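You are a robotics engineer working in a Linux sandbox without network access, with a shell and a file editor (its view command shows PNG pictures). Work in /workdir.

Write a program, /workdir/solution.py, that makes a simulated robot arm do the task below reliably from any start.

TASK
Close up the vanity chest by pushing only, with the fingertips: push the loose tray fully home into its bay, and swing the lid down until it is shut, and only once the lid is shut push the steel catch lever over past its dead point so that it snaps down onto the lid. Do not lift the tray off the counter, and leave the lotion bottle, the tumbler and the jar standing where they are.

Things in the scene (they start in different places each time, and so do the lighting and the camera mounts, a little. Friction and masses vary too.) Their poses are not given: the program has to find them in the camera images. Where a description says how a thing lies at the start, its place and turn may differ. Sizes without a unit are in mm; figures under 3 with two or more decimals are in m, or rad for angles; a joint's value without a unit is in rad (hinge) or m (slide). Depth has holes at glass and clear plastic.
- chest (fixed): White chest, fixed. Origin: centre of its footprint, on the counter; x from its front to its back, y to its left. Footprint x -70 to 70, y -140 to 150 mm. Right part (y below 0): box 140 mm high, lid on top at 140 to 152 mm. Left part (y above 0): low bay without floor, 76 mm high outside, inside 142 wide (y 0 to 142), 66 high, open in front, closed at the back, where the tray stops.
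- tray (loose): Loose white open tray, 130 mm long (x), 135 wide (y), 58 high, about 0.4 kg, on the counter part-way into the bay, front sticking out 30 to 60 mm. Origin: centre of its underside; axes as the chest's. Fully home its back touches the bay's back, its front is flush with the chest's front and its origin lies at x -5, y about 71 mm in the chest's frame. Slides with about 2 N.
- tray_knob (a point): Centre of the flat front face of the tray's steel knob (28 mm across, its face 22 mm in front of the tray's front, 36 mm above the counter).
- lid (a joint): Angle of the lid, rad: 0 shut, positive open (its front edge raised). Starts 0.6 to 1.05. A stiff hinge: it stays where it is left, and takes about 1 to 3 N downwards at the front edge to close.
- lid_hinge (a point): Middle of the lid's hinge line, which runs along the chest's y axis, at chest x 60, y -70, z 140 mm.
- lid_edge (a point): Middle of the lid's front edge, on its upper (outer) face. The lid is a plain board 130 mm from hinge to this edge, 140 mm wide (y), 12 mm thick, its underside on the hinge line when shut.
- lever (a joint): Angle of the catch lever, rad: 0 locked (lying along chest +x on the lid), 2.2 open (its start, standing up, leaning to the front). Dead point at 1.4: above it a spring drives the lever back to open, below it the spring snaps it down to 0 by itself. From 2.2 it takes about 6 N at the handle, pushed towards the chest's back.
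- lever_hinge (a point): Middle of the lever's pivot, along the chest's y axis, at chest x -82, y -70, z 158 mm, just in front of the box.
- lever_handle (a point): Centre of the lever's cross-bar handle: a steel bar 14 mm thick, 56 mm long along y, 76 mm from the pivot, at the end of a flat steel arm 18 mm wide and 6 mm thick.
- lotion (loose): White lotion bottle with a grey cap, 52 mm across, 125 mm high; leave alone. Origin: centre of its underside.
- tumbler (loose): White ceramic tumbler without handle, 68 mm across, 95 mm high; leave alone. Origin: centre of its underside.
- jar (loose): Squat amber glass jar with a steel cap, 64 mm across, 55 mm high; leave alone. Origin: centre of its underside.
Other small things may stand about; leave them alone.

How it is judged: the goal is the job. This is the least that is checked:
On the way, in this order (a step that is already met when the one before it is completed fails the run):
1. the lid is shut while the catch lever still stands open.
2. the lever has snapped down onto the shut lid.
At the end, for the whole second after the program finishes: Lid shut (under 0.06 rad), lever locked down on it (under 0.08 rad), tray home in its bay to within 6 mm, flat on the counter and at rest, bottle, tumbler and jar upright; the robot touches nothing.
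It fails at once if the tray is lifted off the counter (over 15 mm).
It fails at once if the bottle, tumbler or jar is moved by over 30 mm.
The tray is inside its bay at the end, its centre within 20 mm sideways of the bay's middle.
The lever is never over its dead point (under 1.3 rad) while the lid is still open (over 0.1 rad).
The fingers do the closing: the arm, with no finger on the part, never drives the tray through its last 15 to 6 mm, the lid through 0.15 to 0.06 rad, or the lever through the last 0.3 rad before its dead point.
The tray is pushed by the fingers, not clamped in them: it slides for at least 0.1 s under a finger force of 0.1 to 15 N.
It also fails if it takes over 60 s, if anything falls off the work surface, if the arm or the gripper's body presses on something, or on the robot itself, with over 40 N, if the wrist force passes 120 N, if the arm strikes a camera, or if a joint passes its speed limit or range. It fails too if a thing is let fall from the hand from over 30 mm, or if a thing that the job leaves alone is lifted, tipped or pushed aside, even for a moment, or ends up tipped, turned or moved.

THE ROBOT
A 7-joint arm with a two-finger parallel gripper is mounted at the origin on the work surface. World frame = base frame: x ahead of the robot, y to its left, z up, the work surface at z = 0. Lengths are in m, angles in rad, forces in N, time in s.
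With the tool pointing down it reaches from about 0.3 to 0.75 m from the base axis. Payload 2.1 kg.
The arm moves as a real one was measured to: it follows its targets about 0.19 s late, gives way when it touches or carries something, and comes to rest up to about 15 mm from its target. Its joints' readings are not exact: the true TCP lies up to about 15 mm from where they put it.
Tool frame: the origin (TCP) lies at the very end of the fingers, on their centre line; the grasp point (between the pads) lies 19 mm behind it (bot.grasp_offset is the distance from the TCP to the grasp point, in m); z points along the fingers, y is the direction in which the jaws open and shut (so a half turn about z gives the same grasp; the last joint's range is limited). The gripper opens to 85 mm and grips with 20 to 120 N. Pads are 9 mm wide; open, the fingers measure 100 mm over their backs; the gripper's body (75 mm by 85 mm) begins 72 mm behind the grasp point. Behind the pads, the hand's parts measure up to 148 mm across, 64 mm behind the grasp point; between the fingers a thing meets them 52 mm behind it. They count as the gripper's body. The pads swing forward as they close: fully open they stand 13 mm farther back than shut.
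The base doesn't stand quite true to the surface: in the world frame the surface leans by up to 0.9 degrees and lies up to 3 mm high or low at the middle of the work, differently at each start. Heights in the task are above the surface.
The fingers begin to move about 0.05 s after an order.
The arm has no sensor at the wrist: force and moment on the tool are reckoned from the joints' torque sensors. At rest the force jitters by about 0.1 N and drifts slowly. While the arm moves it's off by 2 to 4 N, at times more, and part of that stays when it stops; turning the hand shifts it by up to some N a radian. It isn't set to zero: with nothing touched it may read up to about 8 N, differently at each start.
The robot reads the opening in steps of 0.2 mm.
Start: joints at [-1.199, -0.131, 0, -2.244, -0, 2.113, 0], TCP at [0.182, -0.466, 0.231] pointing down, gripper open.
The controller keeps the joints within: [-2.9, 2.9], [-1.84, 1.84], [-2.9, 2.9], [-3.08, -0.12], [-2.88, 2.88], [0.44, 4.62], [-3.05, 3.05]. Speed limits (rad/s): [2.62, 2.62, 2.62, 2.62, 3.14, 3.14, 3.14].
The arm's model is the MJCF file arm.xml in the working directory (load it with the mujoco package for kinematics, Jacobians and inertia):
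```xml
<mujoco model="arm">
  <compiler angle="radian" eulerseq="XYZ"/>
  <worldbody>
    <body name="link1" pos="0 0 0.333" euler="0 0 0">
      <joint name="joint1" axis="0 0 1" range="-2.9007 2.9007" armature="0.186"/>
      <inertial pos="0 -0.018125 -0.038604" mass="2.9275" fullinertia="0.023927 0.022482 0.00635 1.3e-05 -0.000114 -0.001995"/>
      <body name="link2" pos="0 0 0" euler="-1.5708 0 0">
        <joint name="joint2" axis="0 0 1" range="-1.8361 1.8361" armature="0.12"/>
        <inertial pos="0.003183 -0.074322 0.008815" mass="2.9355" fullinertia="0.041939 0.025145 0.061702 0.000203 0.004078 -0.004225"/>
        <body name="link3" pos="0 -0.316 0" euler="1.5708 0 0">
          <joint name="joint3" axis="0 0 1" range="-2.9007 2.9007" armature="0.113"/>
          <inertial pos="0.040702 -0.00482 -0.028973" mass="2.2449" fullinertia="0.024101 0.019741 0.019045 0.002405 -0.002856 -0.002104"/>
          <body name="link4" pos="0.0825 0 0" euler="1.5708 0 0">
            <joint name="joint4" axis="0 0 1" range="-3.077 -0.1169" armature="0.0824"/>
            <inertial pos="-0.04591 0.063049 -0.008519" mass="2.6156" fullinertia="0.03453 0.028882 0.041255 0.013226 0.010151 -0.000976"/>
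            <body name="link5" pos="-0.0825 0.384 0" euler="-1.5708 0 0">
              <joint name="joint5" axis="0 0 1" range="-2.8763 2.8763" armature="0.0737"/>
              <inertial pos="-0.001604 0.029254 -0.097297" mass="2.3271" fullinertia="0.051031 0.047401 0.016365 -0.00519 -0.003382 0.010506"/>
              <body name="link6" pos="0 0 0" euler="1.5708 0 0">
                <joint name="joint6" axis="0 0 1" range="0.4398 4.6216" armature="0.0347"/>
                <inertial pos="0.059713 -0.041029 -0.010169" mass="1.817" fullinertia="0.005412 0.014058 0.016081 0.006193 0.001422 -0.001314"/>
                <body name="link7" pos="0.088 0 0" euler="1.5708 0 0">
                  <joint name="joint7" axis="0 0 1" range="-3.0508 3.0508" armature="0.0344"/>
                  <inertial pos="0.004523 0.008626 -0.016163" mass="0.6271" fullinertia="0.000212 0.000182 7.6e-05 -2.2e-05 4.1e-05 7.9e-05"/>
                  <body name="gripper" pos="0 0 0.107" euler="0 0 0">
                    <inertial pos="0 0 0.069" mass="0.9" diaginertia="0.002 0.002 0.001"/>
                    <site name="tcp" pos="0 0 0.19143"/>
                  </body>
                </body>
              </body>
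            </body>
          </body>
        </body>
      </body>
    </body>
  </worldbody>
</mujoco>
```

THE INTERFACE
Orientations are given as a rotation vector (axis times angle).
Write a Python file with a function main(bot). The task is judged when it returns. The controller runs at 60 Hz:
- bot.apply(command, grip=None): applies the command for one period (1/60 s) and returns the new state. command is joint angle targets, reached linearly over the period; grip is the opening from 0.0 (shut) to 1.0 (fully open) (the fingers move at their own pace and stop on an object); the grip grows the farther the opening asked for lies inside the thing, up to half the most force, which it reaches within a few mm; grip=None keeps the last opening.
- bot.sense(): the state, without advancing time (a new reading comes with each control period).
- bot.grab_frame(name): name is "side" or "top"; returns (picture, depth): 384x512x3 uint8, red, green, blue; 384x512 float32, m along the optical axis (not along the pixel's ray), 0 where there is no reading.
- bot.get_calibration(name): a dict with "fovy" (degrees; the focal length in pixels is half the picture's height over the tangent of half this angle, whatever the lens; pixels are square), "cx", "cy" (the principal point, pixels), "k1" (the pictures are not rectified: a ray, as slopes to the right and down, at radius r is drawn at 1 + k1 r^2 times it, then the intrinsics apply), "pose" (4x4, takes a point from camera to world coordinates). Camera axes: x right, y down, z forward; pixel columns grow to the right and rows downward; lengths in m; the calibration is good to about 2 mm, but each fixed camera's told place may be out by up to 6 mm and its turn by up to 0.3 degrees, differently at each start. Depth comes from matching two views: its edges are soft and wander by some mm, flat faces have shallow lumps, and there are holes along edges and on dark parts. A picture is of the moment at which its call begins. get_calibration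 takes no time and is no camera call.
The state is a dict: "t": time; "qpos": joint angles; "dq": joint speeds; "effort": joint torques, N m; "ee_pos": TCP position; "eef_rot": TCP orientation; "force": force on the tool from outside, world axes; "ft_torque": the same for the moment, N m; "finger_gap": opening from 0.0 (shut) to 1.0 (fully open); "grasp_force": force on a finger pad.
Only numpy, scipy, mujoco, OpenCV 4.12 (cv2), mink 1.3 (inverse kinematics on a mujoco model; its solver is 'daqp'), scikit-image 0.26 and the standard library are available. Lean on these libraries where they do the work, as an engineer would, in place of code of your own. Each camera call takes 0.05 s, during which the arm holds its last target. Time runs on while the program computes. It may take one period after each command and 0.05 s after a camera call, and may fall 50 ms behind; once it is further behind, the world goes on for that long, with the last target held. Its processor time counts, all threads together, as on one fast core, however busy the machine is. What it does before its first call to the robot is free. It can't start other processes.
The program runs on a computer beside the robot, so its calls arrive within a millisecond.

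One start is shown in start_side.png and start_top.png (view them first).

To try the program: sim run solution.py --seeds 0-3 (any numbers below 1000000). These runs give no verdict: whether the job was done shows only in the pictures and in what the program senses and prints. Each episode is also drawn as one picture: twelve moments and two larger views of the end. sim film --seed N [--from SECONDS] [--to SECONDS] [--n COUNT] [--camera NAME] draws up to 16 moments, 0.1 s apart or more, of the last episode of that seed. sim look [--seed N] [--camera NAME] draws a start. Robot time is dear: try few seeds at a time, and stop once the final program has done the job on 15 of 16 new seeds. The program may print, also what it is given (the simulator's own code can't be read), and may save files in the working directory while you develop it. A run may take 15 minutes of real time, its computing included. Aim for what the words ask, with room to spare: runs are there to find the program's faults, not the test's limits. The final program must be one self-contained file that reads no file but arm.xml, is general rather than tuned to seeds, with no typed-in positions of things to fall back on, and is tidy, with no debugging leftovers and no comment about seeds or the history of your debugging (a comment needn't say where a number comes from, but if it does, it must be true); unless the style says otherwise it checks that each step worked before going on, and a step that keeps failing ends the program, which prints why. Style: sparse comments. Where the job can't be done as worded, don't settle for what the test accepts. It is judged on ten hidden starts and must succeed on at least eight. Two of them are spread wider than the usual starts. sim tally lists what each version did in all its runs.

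View /workdir/start_side.png

View /workdir/start_top.png

```bash
cd /workdir; ls -la; sim --help; sim run --help; sim look --help; sim film --help; nproc; python -V
```

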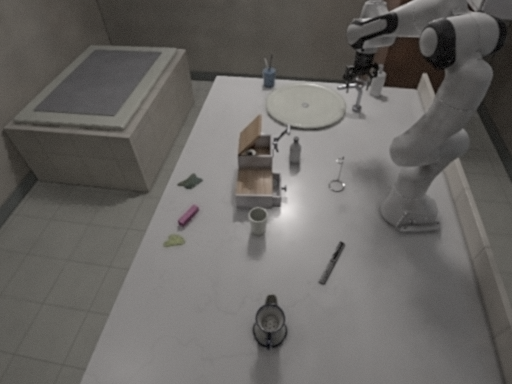

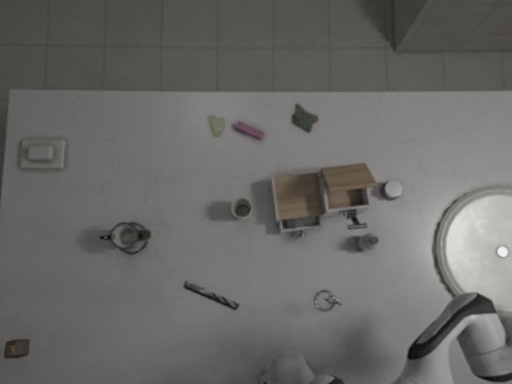

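```text
total 468
drwxr-xr-x  3 agent agent   4096 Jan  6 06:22 .
drwxr-xr-x 23 root  root    4096 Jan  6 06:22 ..
-rw-r--r--  1 agent agent   2520 Jan  1  1970 arm.xml
drwxr-xr-x  2 agent agent   4096 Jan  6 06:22 pics
-rw-r--r--  1 agent agent 236606 Jan  1  1970 start_side.png
-rw-r--r--  1 agent agent 221272 Jan  1  1970 start_top.png
usage: sim [-h] {run,look,film,tally} ...

positional arguments:
  {run,look,film,tally}

options:
  -h, --help            show this help message and exit
usage: sim run [-h] [--seeds SEEDS] [--film] program

positional arguments:
  program

options:
  -h, --help     show this help message and exit
  --seeds SEEDS
  --film
usage: sim look [-h] [--seed SEED] [--camera CAMERA]

options:
  -h, --help       show this help message and exit
  --seed SEED
  --camera CAMERA
usage: sim film [-h] [--seed SEED] [--from START] [--to STOP] [--n N]
                [--camera CAMERA]

options:
  -h, --help       show this help message and exit
  --seed SEED
  --from START
  --to STOP
  --n N
  --camera CAMERA
4
Python 3.13.15
```

```bash
cd /workdir; mkdir -p data; cat > cap.py <<'E'
import numpy as np, pickle, glob
def main(bot):
    d={}
    for n in ("side","top"):
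        d[n]=dict(cal=bot.get_calibration(n),fr=[bot.grab_frame(n) for _ in range(4)])
    d['s']=bot.sense()
    k=len(glob.glob('data/s*.pkl'))
    pickle.dump(d,open(f'data/s{k}.pkl','wb'))
    print(k,d['side']['cal'],d['top']['cal'],d['s'])
E
sim run cap.py --seeds 0-1; ls data pics; sim tally
```

```text
seed 0: ran (1.7 s)
  peaks (forces smoothed over 0.04 s; joint_speed as a share of its limit): {'wrist_N': 0.07, 'joint_speed': 0.0}
  printed:
    0 {'fovy': 59.675693818659035, 'cx': 257.1375975245127, 'cy': 194.621337281839, 'k1': -0.05323909874178748, 'pose': array([[-0.98174082, -0.14868168,  0.11865374,  0.41070269],
           [-0.1897505 ,  0.72147976, -0.6659292 ,  0.85331448],
           [ 0.0134052 , -0.67628449, -0.73651856,  1.00604588],
           [ 0.        ,  0.        ,  0.        ,  1.        ]])} {'fovy': 42.15499340989036, 'cx': 254.69030953759585, 'cy': 196.17169404622842, 'k1': 0.07455049060068142, 'pose': array([[-0.00731876, -0.98829996,  0.15234705,  0.31564477],
           [-0.99994574,  0.00836255,  0.00621174,  0.08187104],
           [-0.00741307, -0.15229332, -0.98830754,  1.65886771],
           [ 0.        ,  0.        ,  0.        ,  1.        ]])} {'t': 0.4, 'qpos': array([-1.19898647e+00, -1.29289321e-01, -1.05137405e-05, -2.24310708e+00,
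           -5.36473628e-06,  2.11238149e+00,  3.14891610e-06]), 'dq': array([ 1.72817253e-04, -5.55498201e-04, -1.05578633e-04,  6.41568003e-04,
            1.06624218e-03,  5.76773136e-05,  4.91431969e-04]), 'effort': array([ -0.97271453, -27.44448559,  -1.09716485,  24.24816969,
             0.4577907 ,   2.7039153 ,   0.08811015]), 'ee_pos': array([ 0.18165731, -0.46586864,  0.23065721]), 'eef_rot': array([-2.59309002e+00,  1.77212041e+00,  1.86505964e-03]), 'force': array([ 1.4709674 ,  1.05814399, -1.78688673]), 'ft_torque': array([ 0.16330804, -0.1454939 ,  0.02993942]), 'grasp_force': 0.0, 'finger_gap': 1.000983606557377}
seed 1: ran (1.7 s)
  peaks (forces smoothed over 0.04 s; joint_speed as a share of its limit): {'wrist_N': 0.05, 'joint_speed': 0.0}
  printed:
    1 {'fovy': 59.675693818659035, 'cx': 257.1375975245127, 'cy': 194.621337281839, 'k1': -0.05323909874178748, 'pose': array([[-0.98793299, -0.11266345,  0.10627962,  0.42223567],
           [-0.15487031,  0.72698684, -0.66895838,  0.87718818],
           [-0.00189672, -0.67734561, -0.73566251,  1.01328864],
           [ 0.        ,  0.        ,  0.        ,  1.        ]])} {'fovy': 42.15499340989036, 'cx': 254.69030953759585, 'cy': 196.17169404622842, 'k1': 0.07455049060068142, 'pose': array([[-2.03245354e-02, -9.89120889e-01,  1.45694135e-01,
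             3.17685629e-01],
           [-9.99789624e-01,  2.05098778e-02, -2.30009254e-04,
             1.07355814e-01],
           [-2.76066196e-03, -1.45668160e-01, -9.89329655e-01,
             1.68071035e+00],
           [ 0.00000000e+00,  0.00000000e+00,  0.00000000e+00,
             1.00000000e+00]])} {'t': 0.4, 'qpos': array([-1.19900002e+00, -1.29310354e-01, -3.41684528e-06, -2.24309029e+00,
           -8.55683997e-06,  2.11239296e+00, -2.18559750e-05]), 'dq': array([ 0.00033374, -0.00018565,  0.0003551 ,  0.00054433,  0.00024785,
            0.00018272,  0.00059349]), 'effort': array([ 8.99611992e-01, -2.70169700e+01,  8.27893410e-01,  2.29629530e+01,
            7.36599328e-01,  2.21892883e+00,  9.82143547e-03]), 'ee_pos': array([ 0.18165819, -0.46588197,  0.23067644]), 'eef_rot': array([-2.59313333e+00,  1.77211170e+00,  1.80438378e-03]), 'force': array([-0.25682246, -2.2335602 , -0.56123943]), 'ft_torque': array([-0.00980937,  0.00996583, -0.03605057]), 'grasp_force': 0.0, 'finger_gap': 1.000983606557377}
2 run
data:
s0.pkl
s1.pkl

pics:
version 1, cap.py: 2 runs, on seeds 0-1; peak wrist force 0 N, highest fall 0 mm, largest shift of a thing to be left alone 0 mm
The program as it stands hasn't run.
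```

```bash
cd /workdir; sim run cap.py --seeds 2-7 | grep seed; cat > v.py <<'E'
import pickle,numpy as np,cv2,sys
def cloud(cal,dep):
    f=192/np.tan(np.radians(cal['fovy'])/2)
    v,u=np.mgrid[:384,:512]
    d=np.stack([(u-cal['cx'])/f,(v-cal['cy'])/f],-1); r=d.copy()
    for _ in range(8): r=d/(1+cal['k1']*(r**2).sum(-1,keepdims=True))
    p=np.dstack([r*dep[...,None],dep]); T=cal['pose']
    return p@T[:3,:3].T+T[:3,3]
if __name__=='__main__':
  rows=[]
  for n in('top','side'):
    ims=[pickle.load(open(f'data/s{k}.pkl','rb'))[n]['fr'][0][0][...,::-1] for k in range(8)]
    cv2.imwrite(f'pics/all_{n}.png',np.vstack([np.hstack(ims[i:i+4]) for i in(0,4)]))
  d=pickle.load(open('data/s0.pkl','rb'))
  for n,(x,y) in(('top',(230,130)),('side',(190,100))):
    im=np.mean([f[0] for f in d[n]['fr']],0).astype(np.uint8)[...,::-1]; dep=d[n]['fr'][0][1]
    P=cloud(d[n]['cal'],dep)
    h=cv2.applyColorMap(np.clip((P[...,2]+.02)/.28*255,0,255).astype(np.uint8),cv2.COLORMAP_TURBO); h[dep==0]=0
    rows.append(np.hstack([cv2.resize(a[y:y+140,x:x+190],None,fx=5,fy=5,interpolation=cv2.INTER_NEAREST) for a in(im,h)]))
  cv2.imwrite('pics/z.png',np.vstack(rows))
E
python v.py
```

View /workdir/pics/all_top.png

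View /workdir/pics/all_side.png

View /workdir/pics/z.png

```text
seed 2: ran (1.7 s)
seed 3: ran (1.7 s)
seed 4: ran (1.7 s)
seed 5: ran (1.7 s)
seed 6: ran (1.7 s)
seed 7: ran (1.7 s)
```

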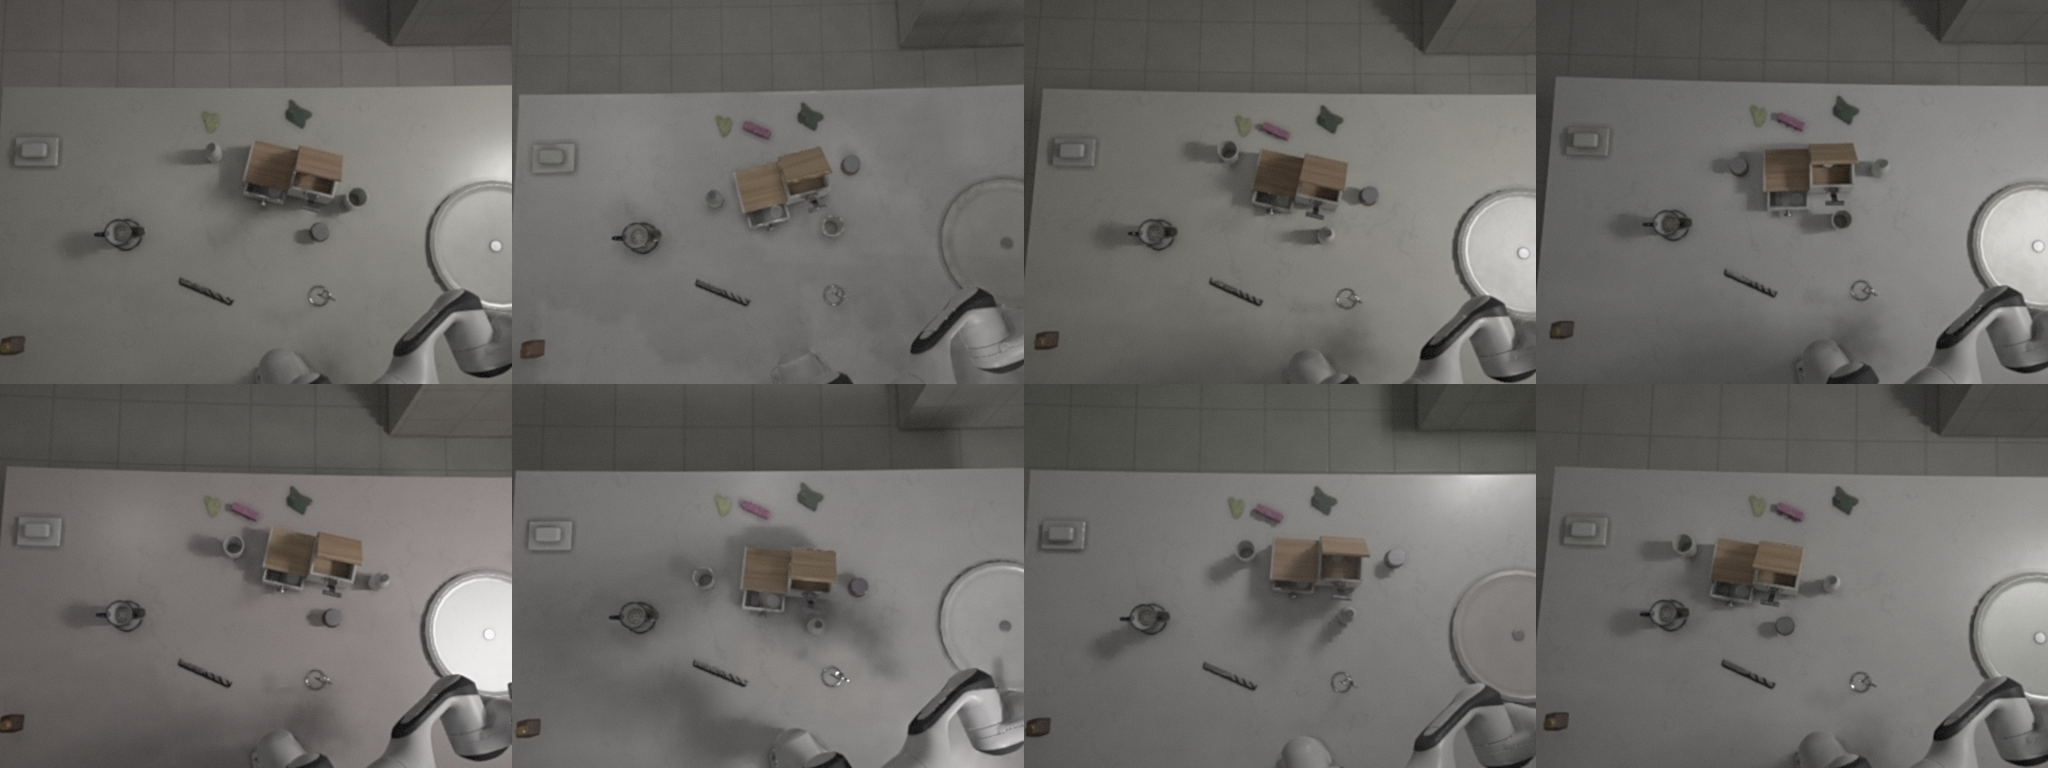

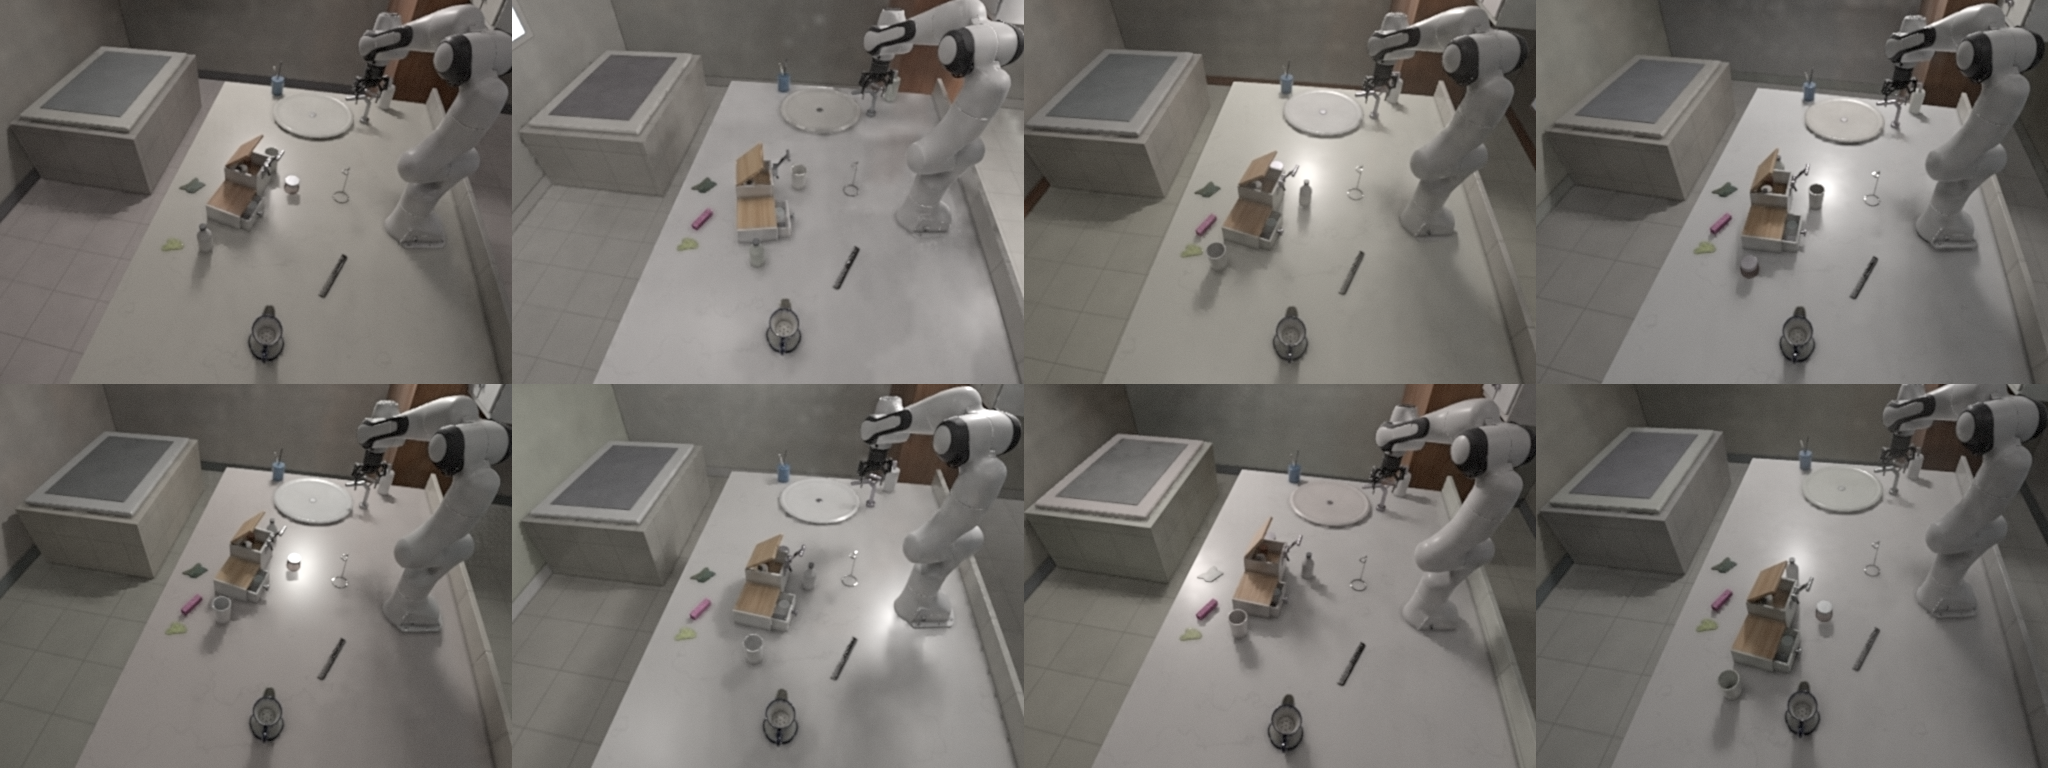

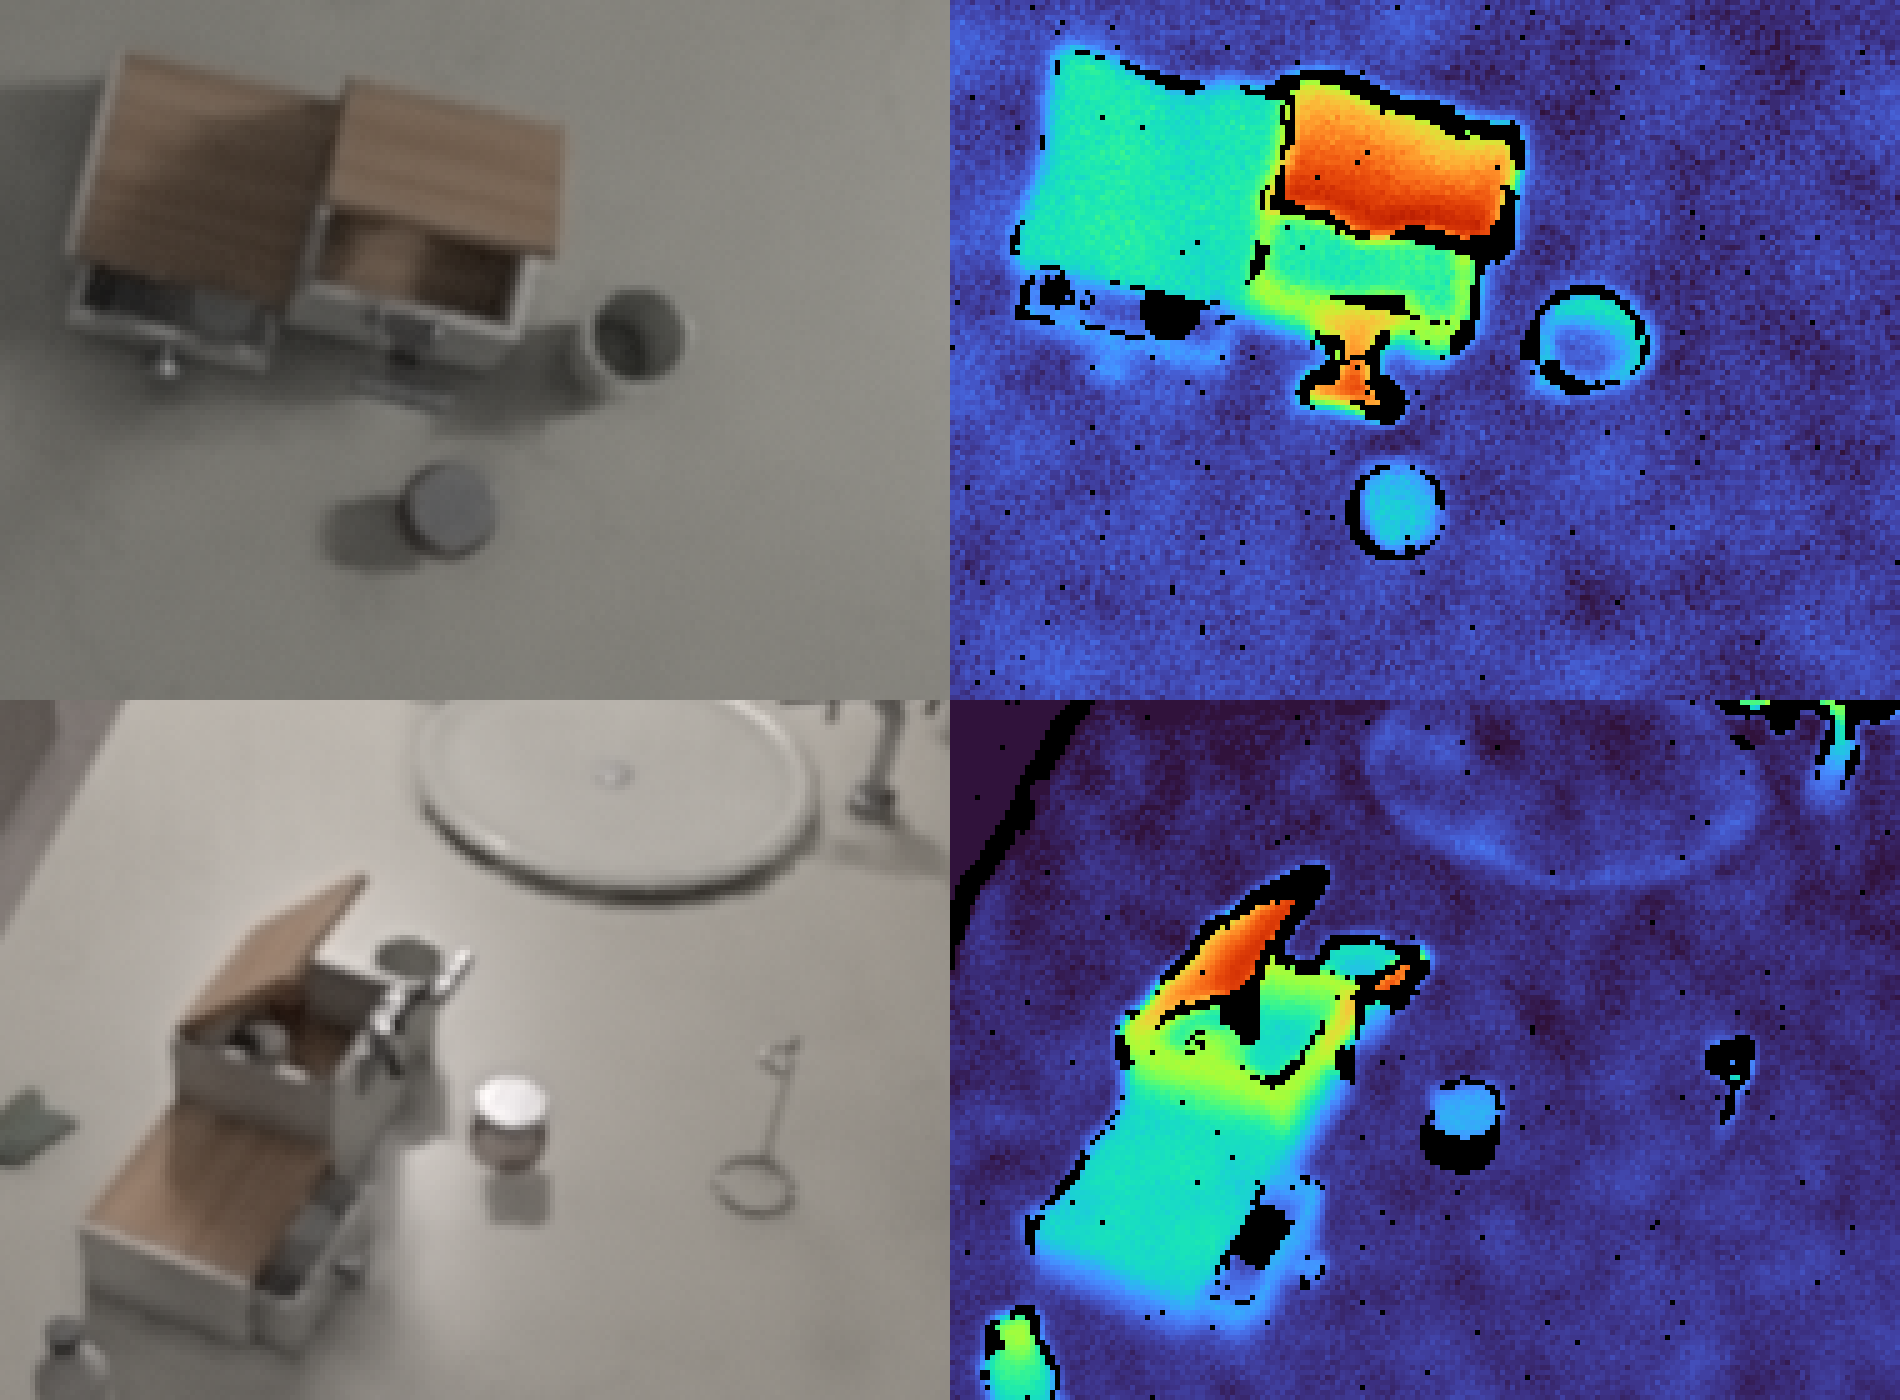

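```bash
cd /workdir; cat > v2.py <<'E'
from v import *
from scipy.optimize import least_squares
out={'top':[], 'side':[]}
for k in range(8):
  d=pickle.load(open(f'data/s{k}.pkl','rb'))
  for n in('top','side'):
    D=np.array([f[1] for f in d[n]['fr']]); D[D==0]=np.nan
    dep=np.nan_to_num(np.nanmean(D,0)); P=cloud(d[n]['cal'],dep)
    m=(dep>0)&(P[...,0]>.25)&(P[...,0]<.75)&(abs(P[...,1])<.4)&(abs(P[...,2])<.03)
    p=P[m][::5]; A=np.c_[p[:,0]-.5,p[:,1],np.ones(len(p))]
    r=least_squares(lambda c:A@c-p[:,2],[0,0,0],loss='cauchy',f_scale=.004)
    im=np.mean([f[0] for f in d[n]['fr']],0)
    w=np.median(im[m],0)
    wood=np.log((im[...,0]/w[0]+.03)/(im[...,2]/w[2]+.03))
    H=P[...,2]-(r.x[0]*(P[...,0]-.5)+r.x[1]*P[...,1]+r.x[2])
    b=(wood>.25)&(H>.06)&(H<.088)&(P[...,0]>.3)&(abs(P[...,1])<.3)&(dep>0)
    print(k,n,np.round(r.x*1000,1),'rms',np.std(r.fun[abs(r.fun)<.015]).round(4),'temporal',np.nanmedian(np.nanstd(D,0)[m]).round(4),w,'bay h',np.median(H[b]).round(4))
    v,u=np.nonzero(b); v,u=int(np.median(v)),int(np.median(u))
    x,y=(u-45,v-45) if n=='top' else (u-55,v-85)
    out[n].append(np.vstack([cv2.resize(a[y:y+120,x:x+125],None,fx=4,fy=4,interpolation=cv2.INTER_CUBIC) for a in (np.clip(im[...,::-1]*1.3,0,255).astype(np.uint8),cv2.applyColorMap(np.clip((wood+.1)*300,0,255).astype(np.uint8),cv2.COLORMAP_TURBO))]))
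for n in out: cv2.imwrite(f'pics/w_{n}.png',np.vstack([np.hstack(out[n][:4]),np.hstack(out[n][4:])]))
E
python v2.py 2>&1 | grep -v -i warn
```

View /workdir/pics/w_top.png

View /workdir/pics/w_side.png

```text
  dep=np.nan_to_num(np.nanmean(D,0)); P=cloud(d[n]['cal'],dep)
  var = nanvar(a, axis=axis, dtype=dtype, out=out, ddof=ddof,
0 top [-2.1  9.7 -0.3] rms 0.0038 temporal 0.0035 [120.   118.5  112.75] bay h 0.0763
0 side [-3.2  7.4 -6.9] rms 0.0027 temporal 0.0023 [143.25 138.5  131.5 ] bay h 0.0752
1 top [-12.2   4.2  -7.4] rms 0.0041 temporal 0.0036 [116.25 115.   113.25] bay h 0.0769
1 side [-12.9  -4.8   9. ] rms 0.003 temporal 0.0023 [155.  151.5 149.5] bay h 0.0761
2 top [-9.2 -1.  -0. ] rms 0.0041 temporal 0.0036 [126.25 125.   119.  ] bay h 0.0775
2 side [-8.5 -1.9 -1. ] rms 0.003 temporal 0.0024 [157.25 153.5  145.5 ] bay h 0.075
3 top [12.  -1.  -3.8] rms 0.0039 temporal 0.0036 [124.5 124.  122.5] bay h 0.0782
3 side [16.  -4.3  0.7] rms 0.0029 temporal 0.0024 [154.5  152.25 150.5 ] bay h 0.077
4 top [ 7.8 11.5  4. ] rms 0.0041 temporal 0.0036 [123.25 117.5  115.75] bay h 0.0743
4 side [ 7.5  9.6 -6.8] rms 0.0028 temporal 0.0023 [146.25 140.25 136.  ] bay h 0.0762
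5 top [-1.3 14.2 -2.6] rms 0.0039 temporal 0.0036 [121.25 119.   117.5 ] bay h 0.0733
5 side [  2.8  13.  -10.8] rms 0.003 temporal 0.0024 [151.5  148.75 145.5 ] bay h 0.0748
6 top [-11.9   0.7  -5.6] rms 0.0039 temporal 0.0036 [118.   117.   115.25] bay h 0.0771
6 side [-5.6 -0.9  1. ] rms 0.0029 temporal 0.0023 [149.5  144.75 141.5 ] bay h 0.0769
7 top [13.1 13.   3.7] rms 0.0038 temporal 0.0034 [127.25 125.5  123.25] bay h 0.0734
7 side [ 3.1 11.6 -1.5] rms 0.0031 temporal 0.0025 [150.25 147.   144.5 ] bay h 0.0771
```

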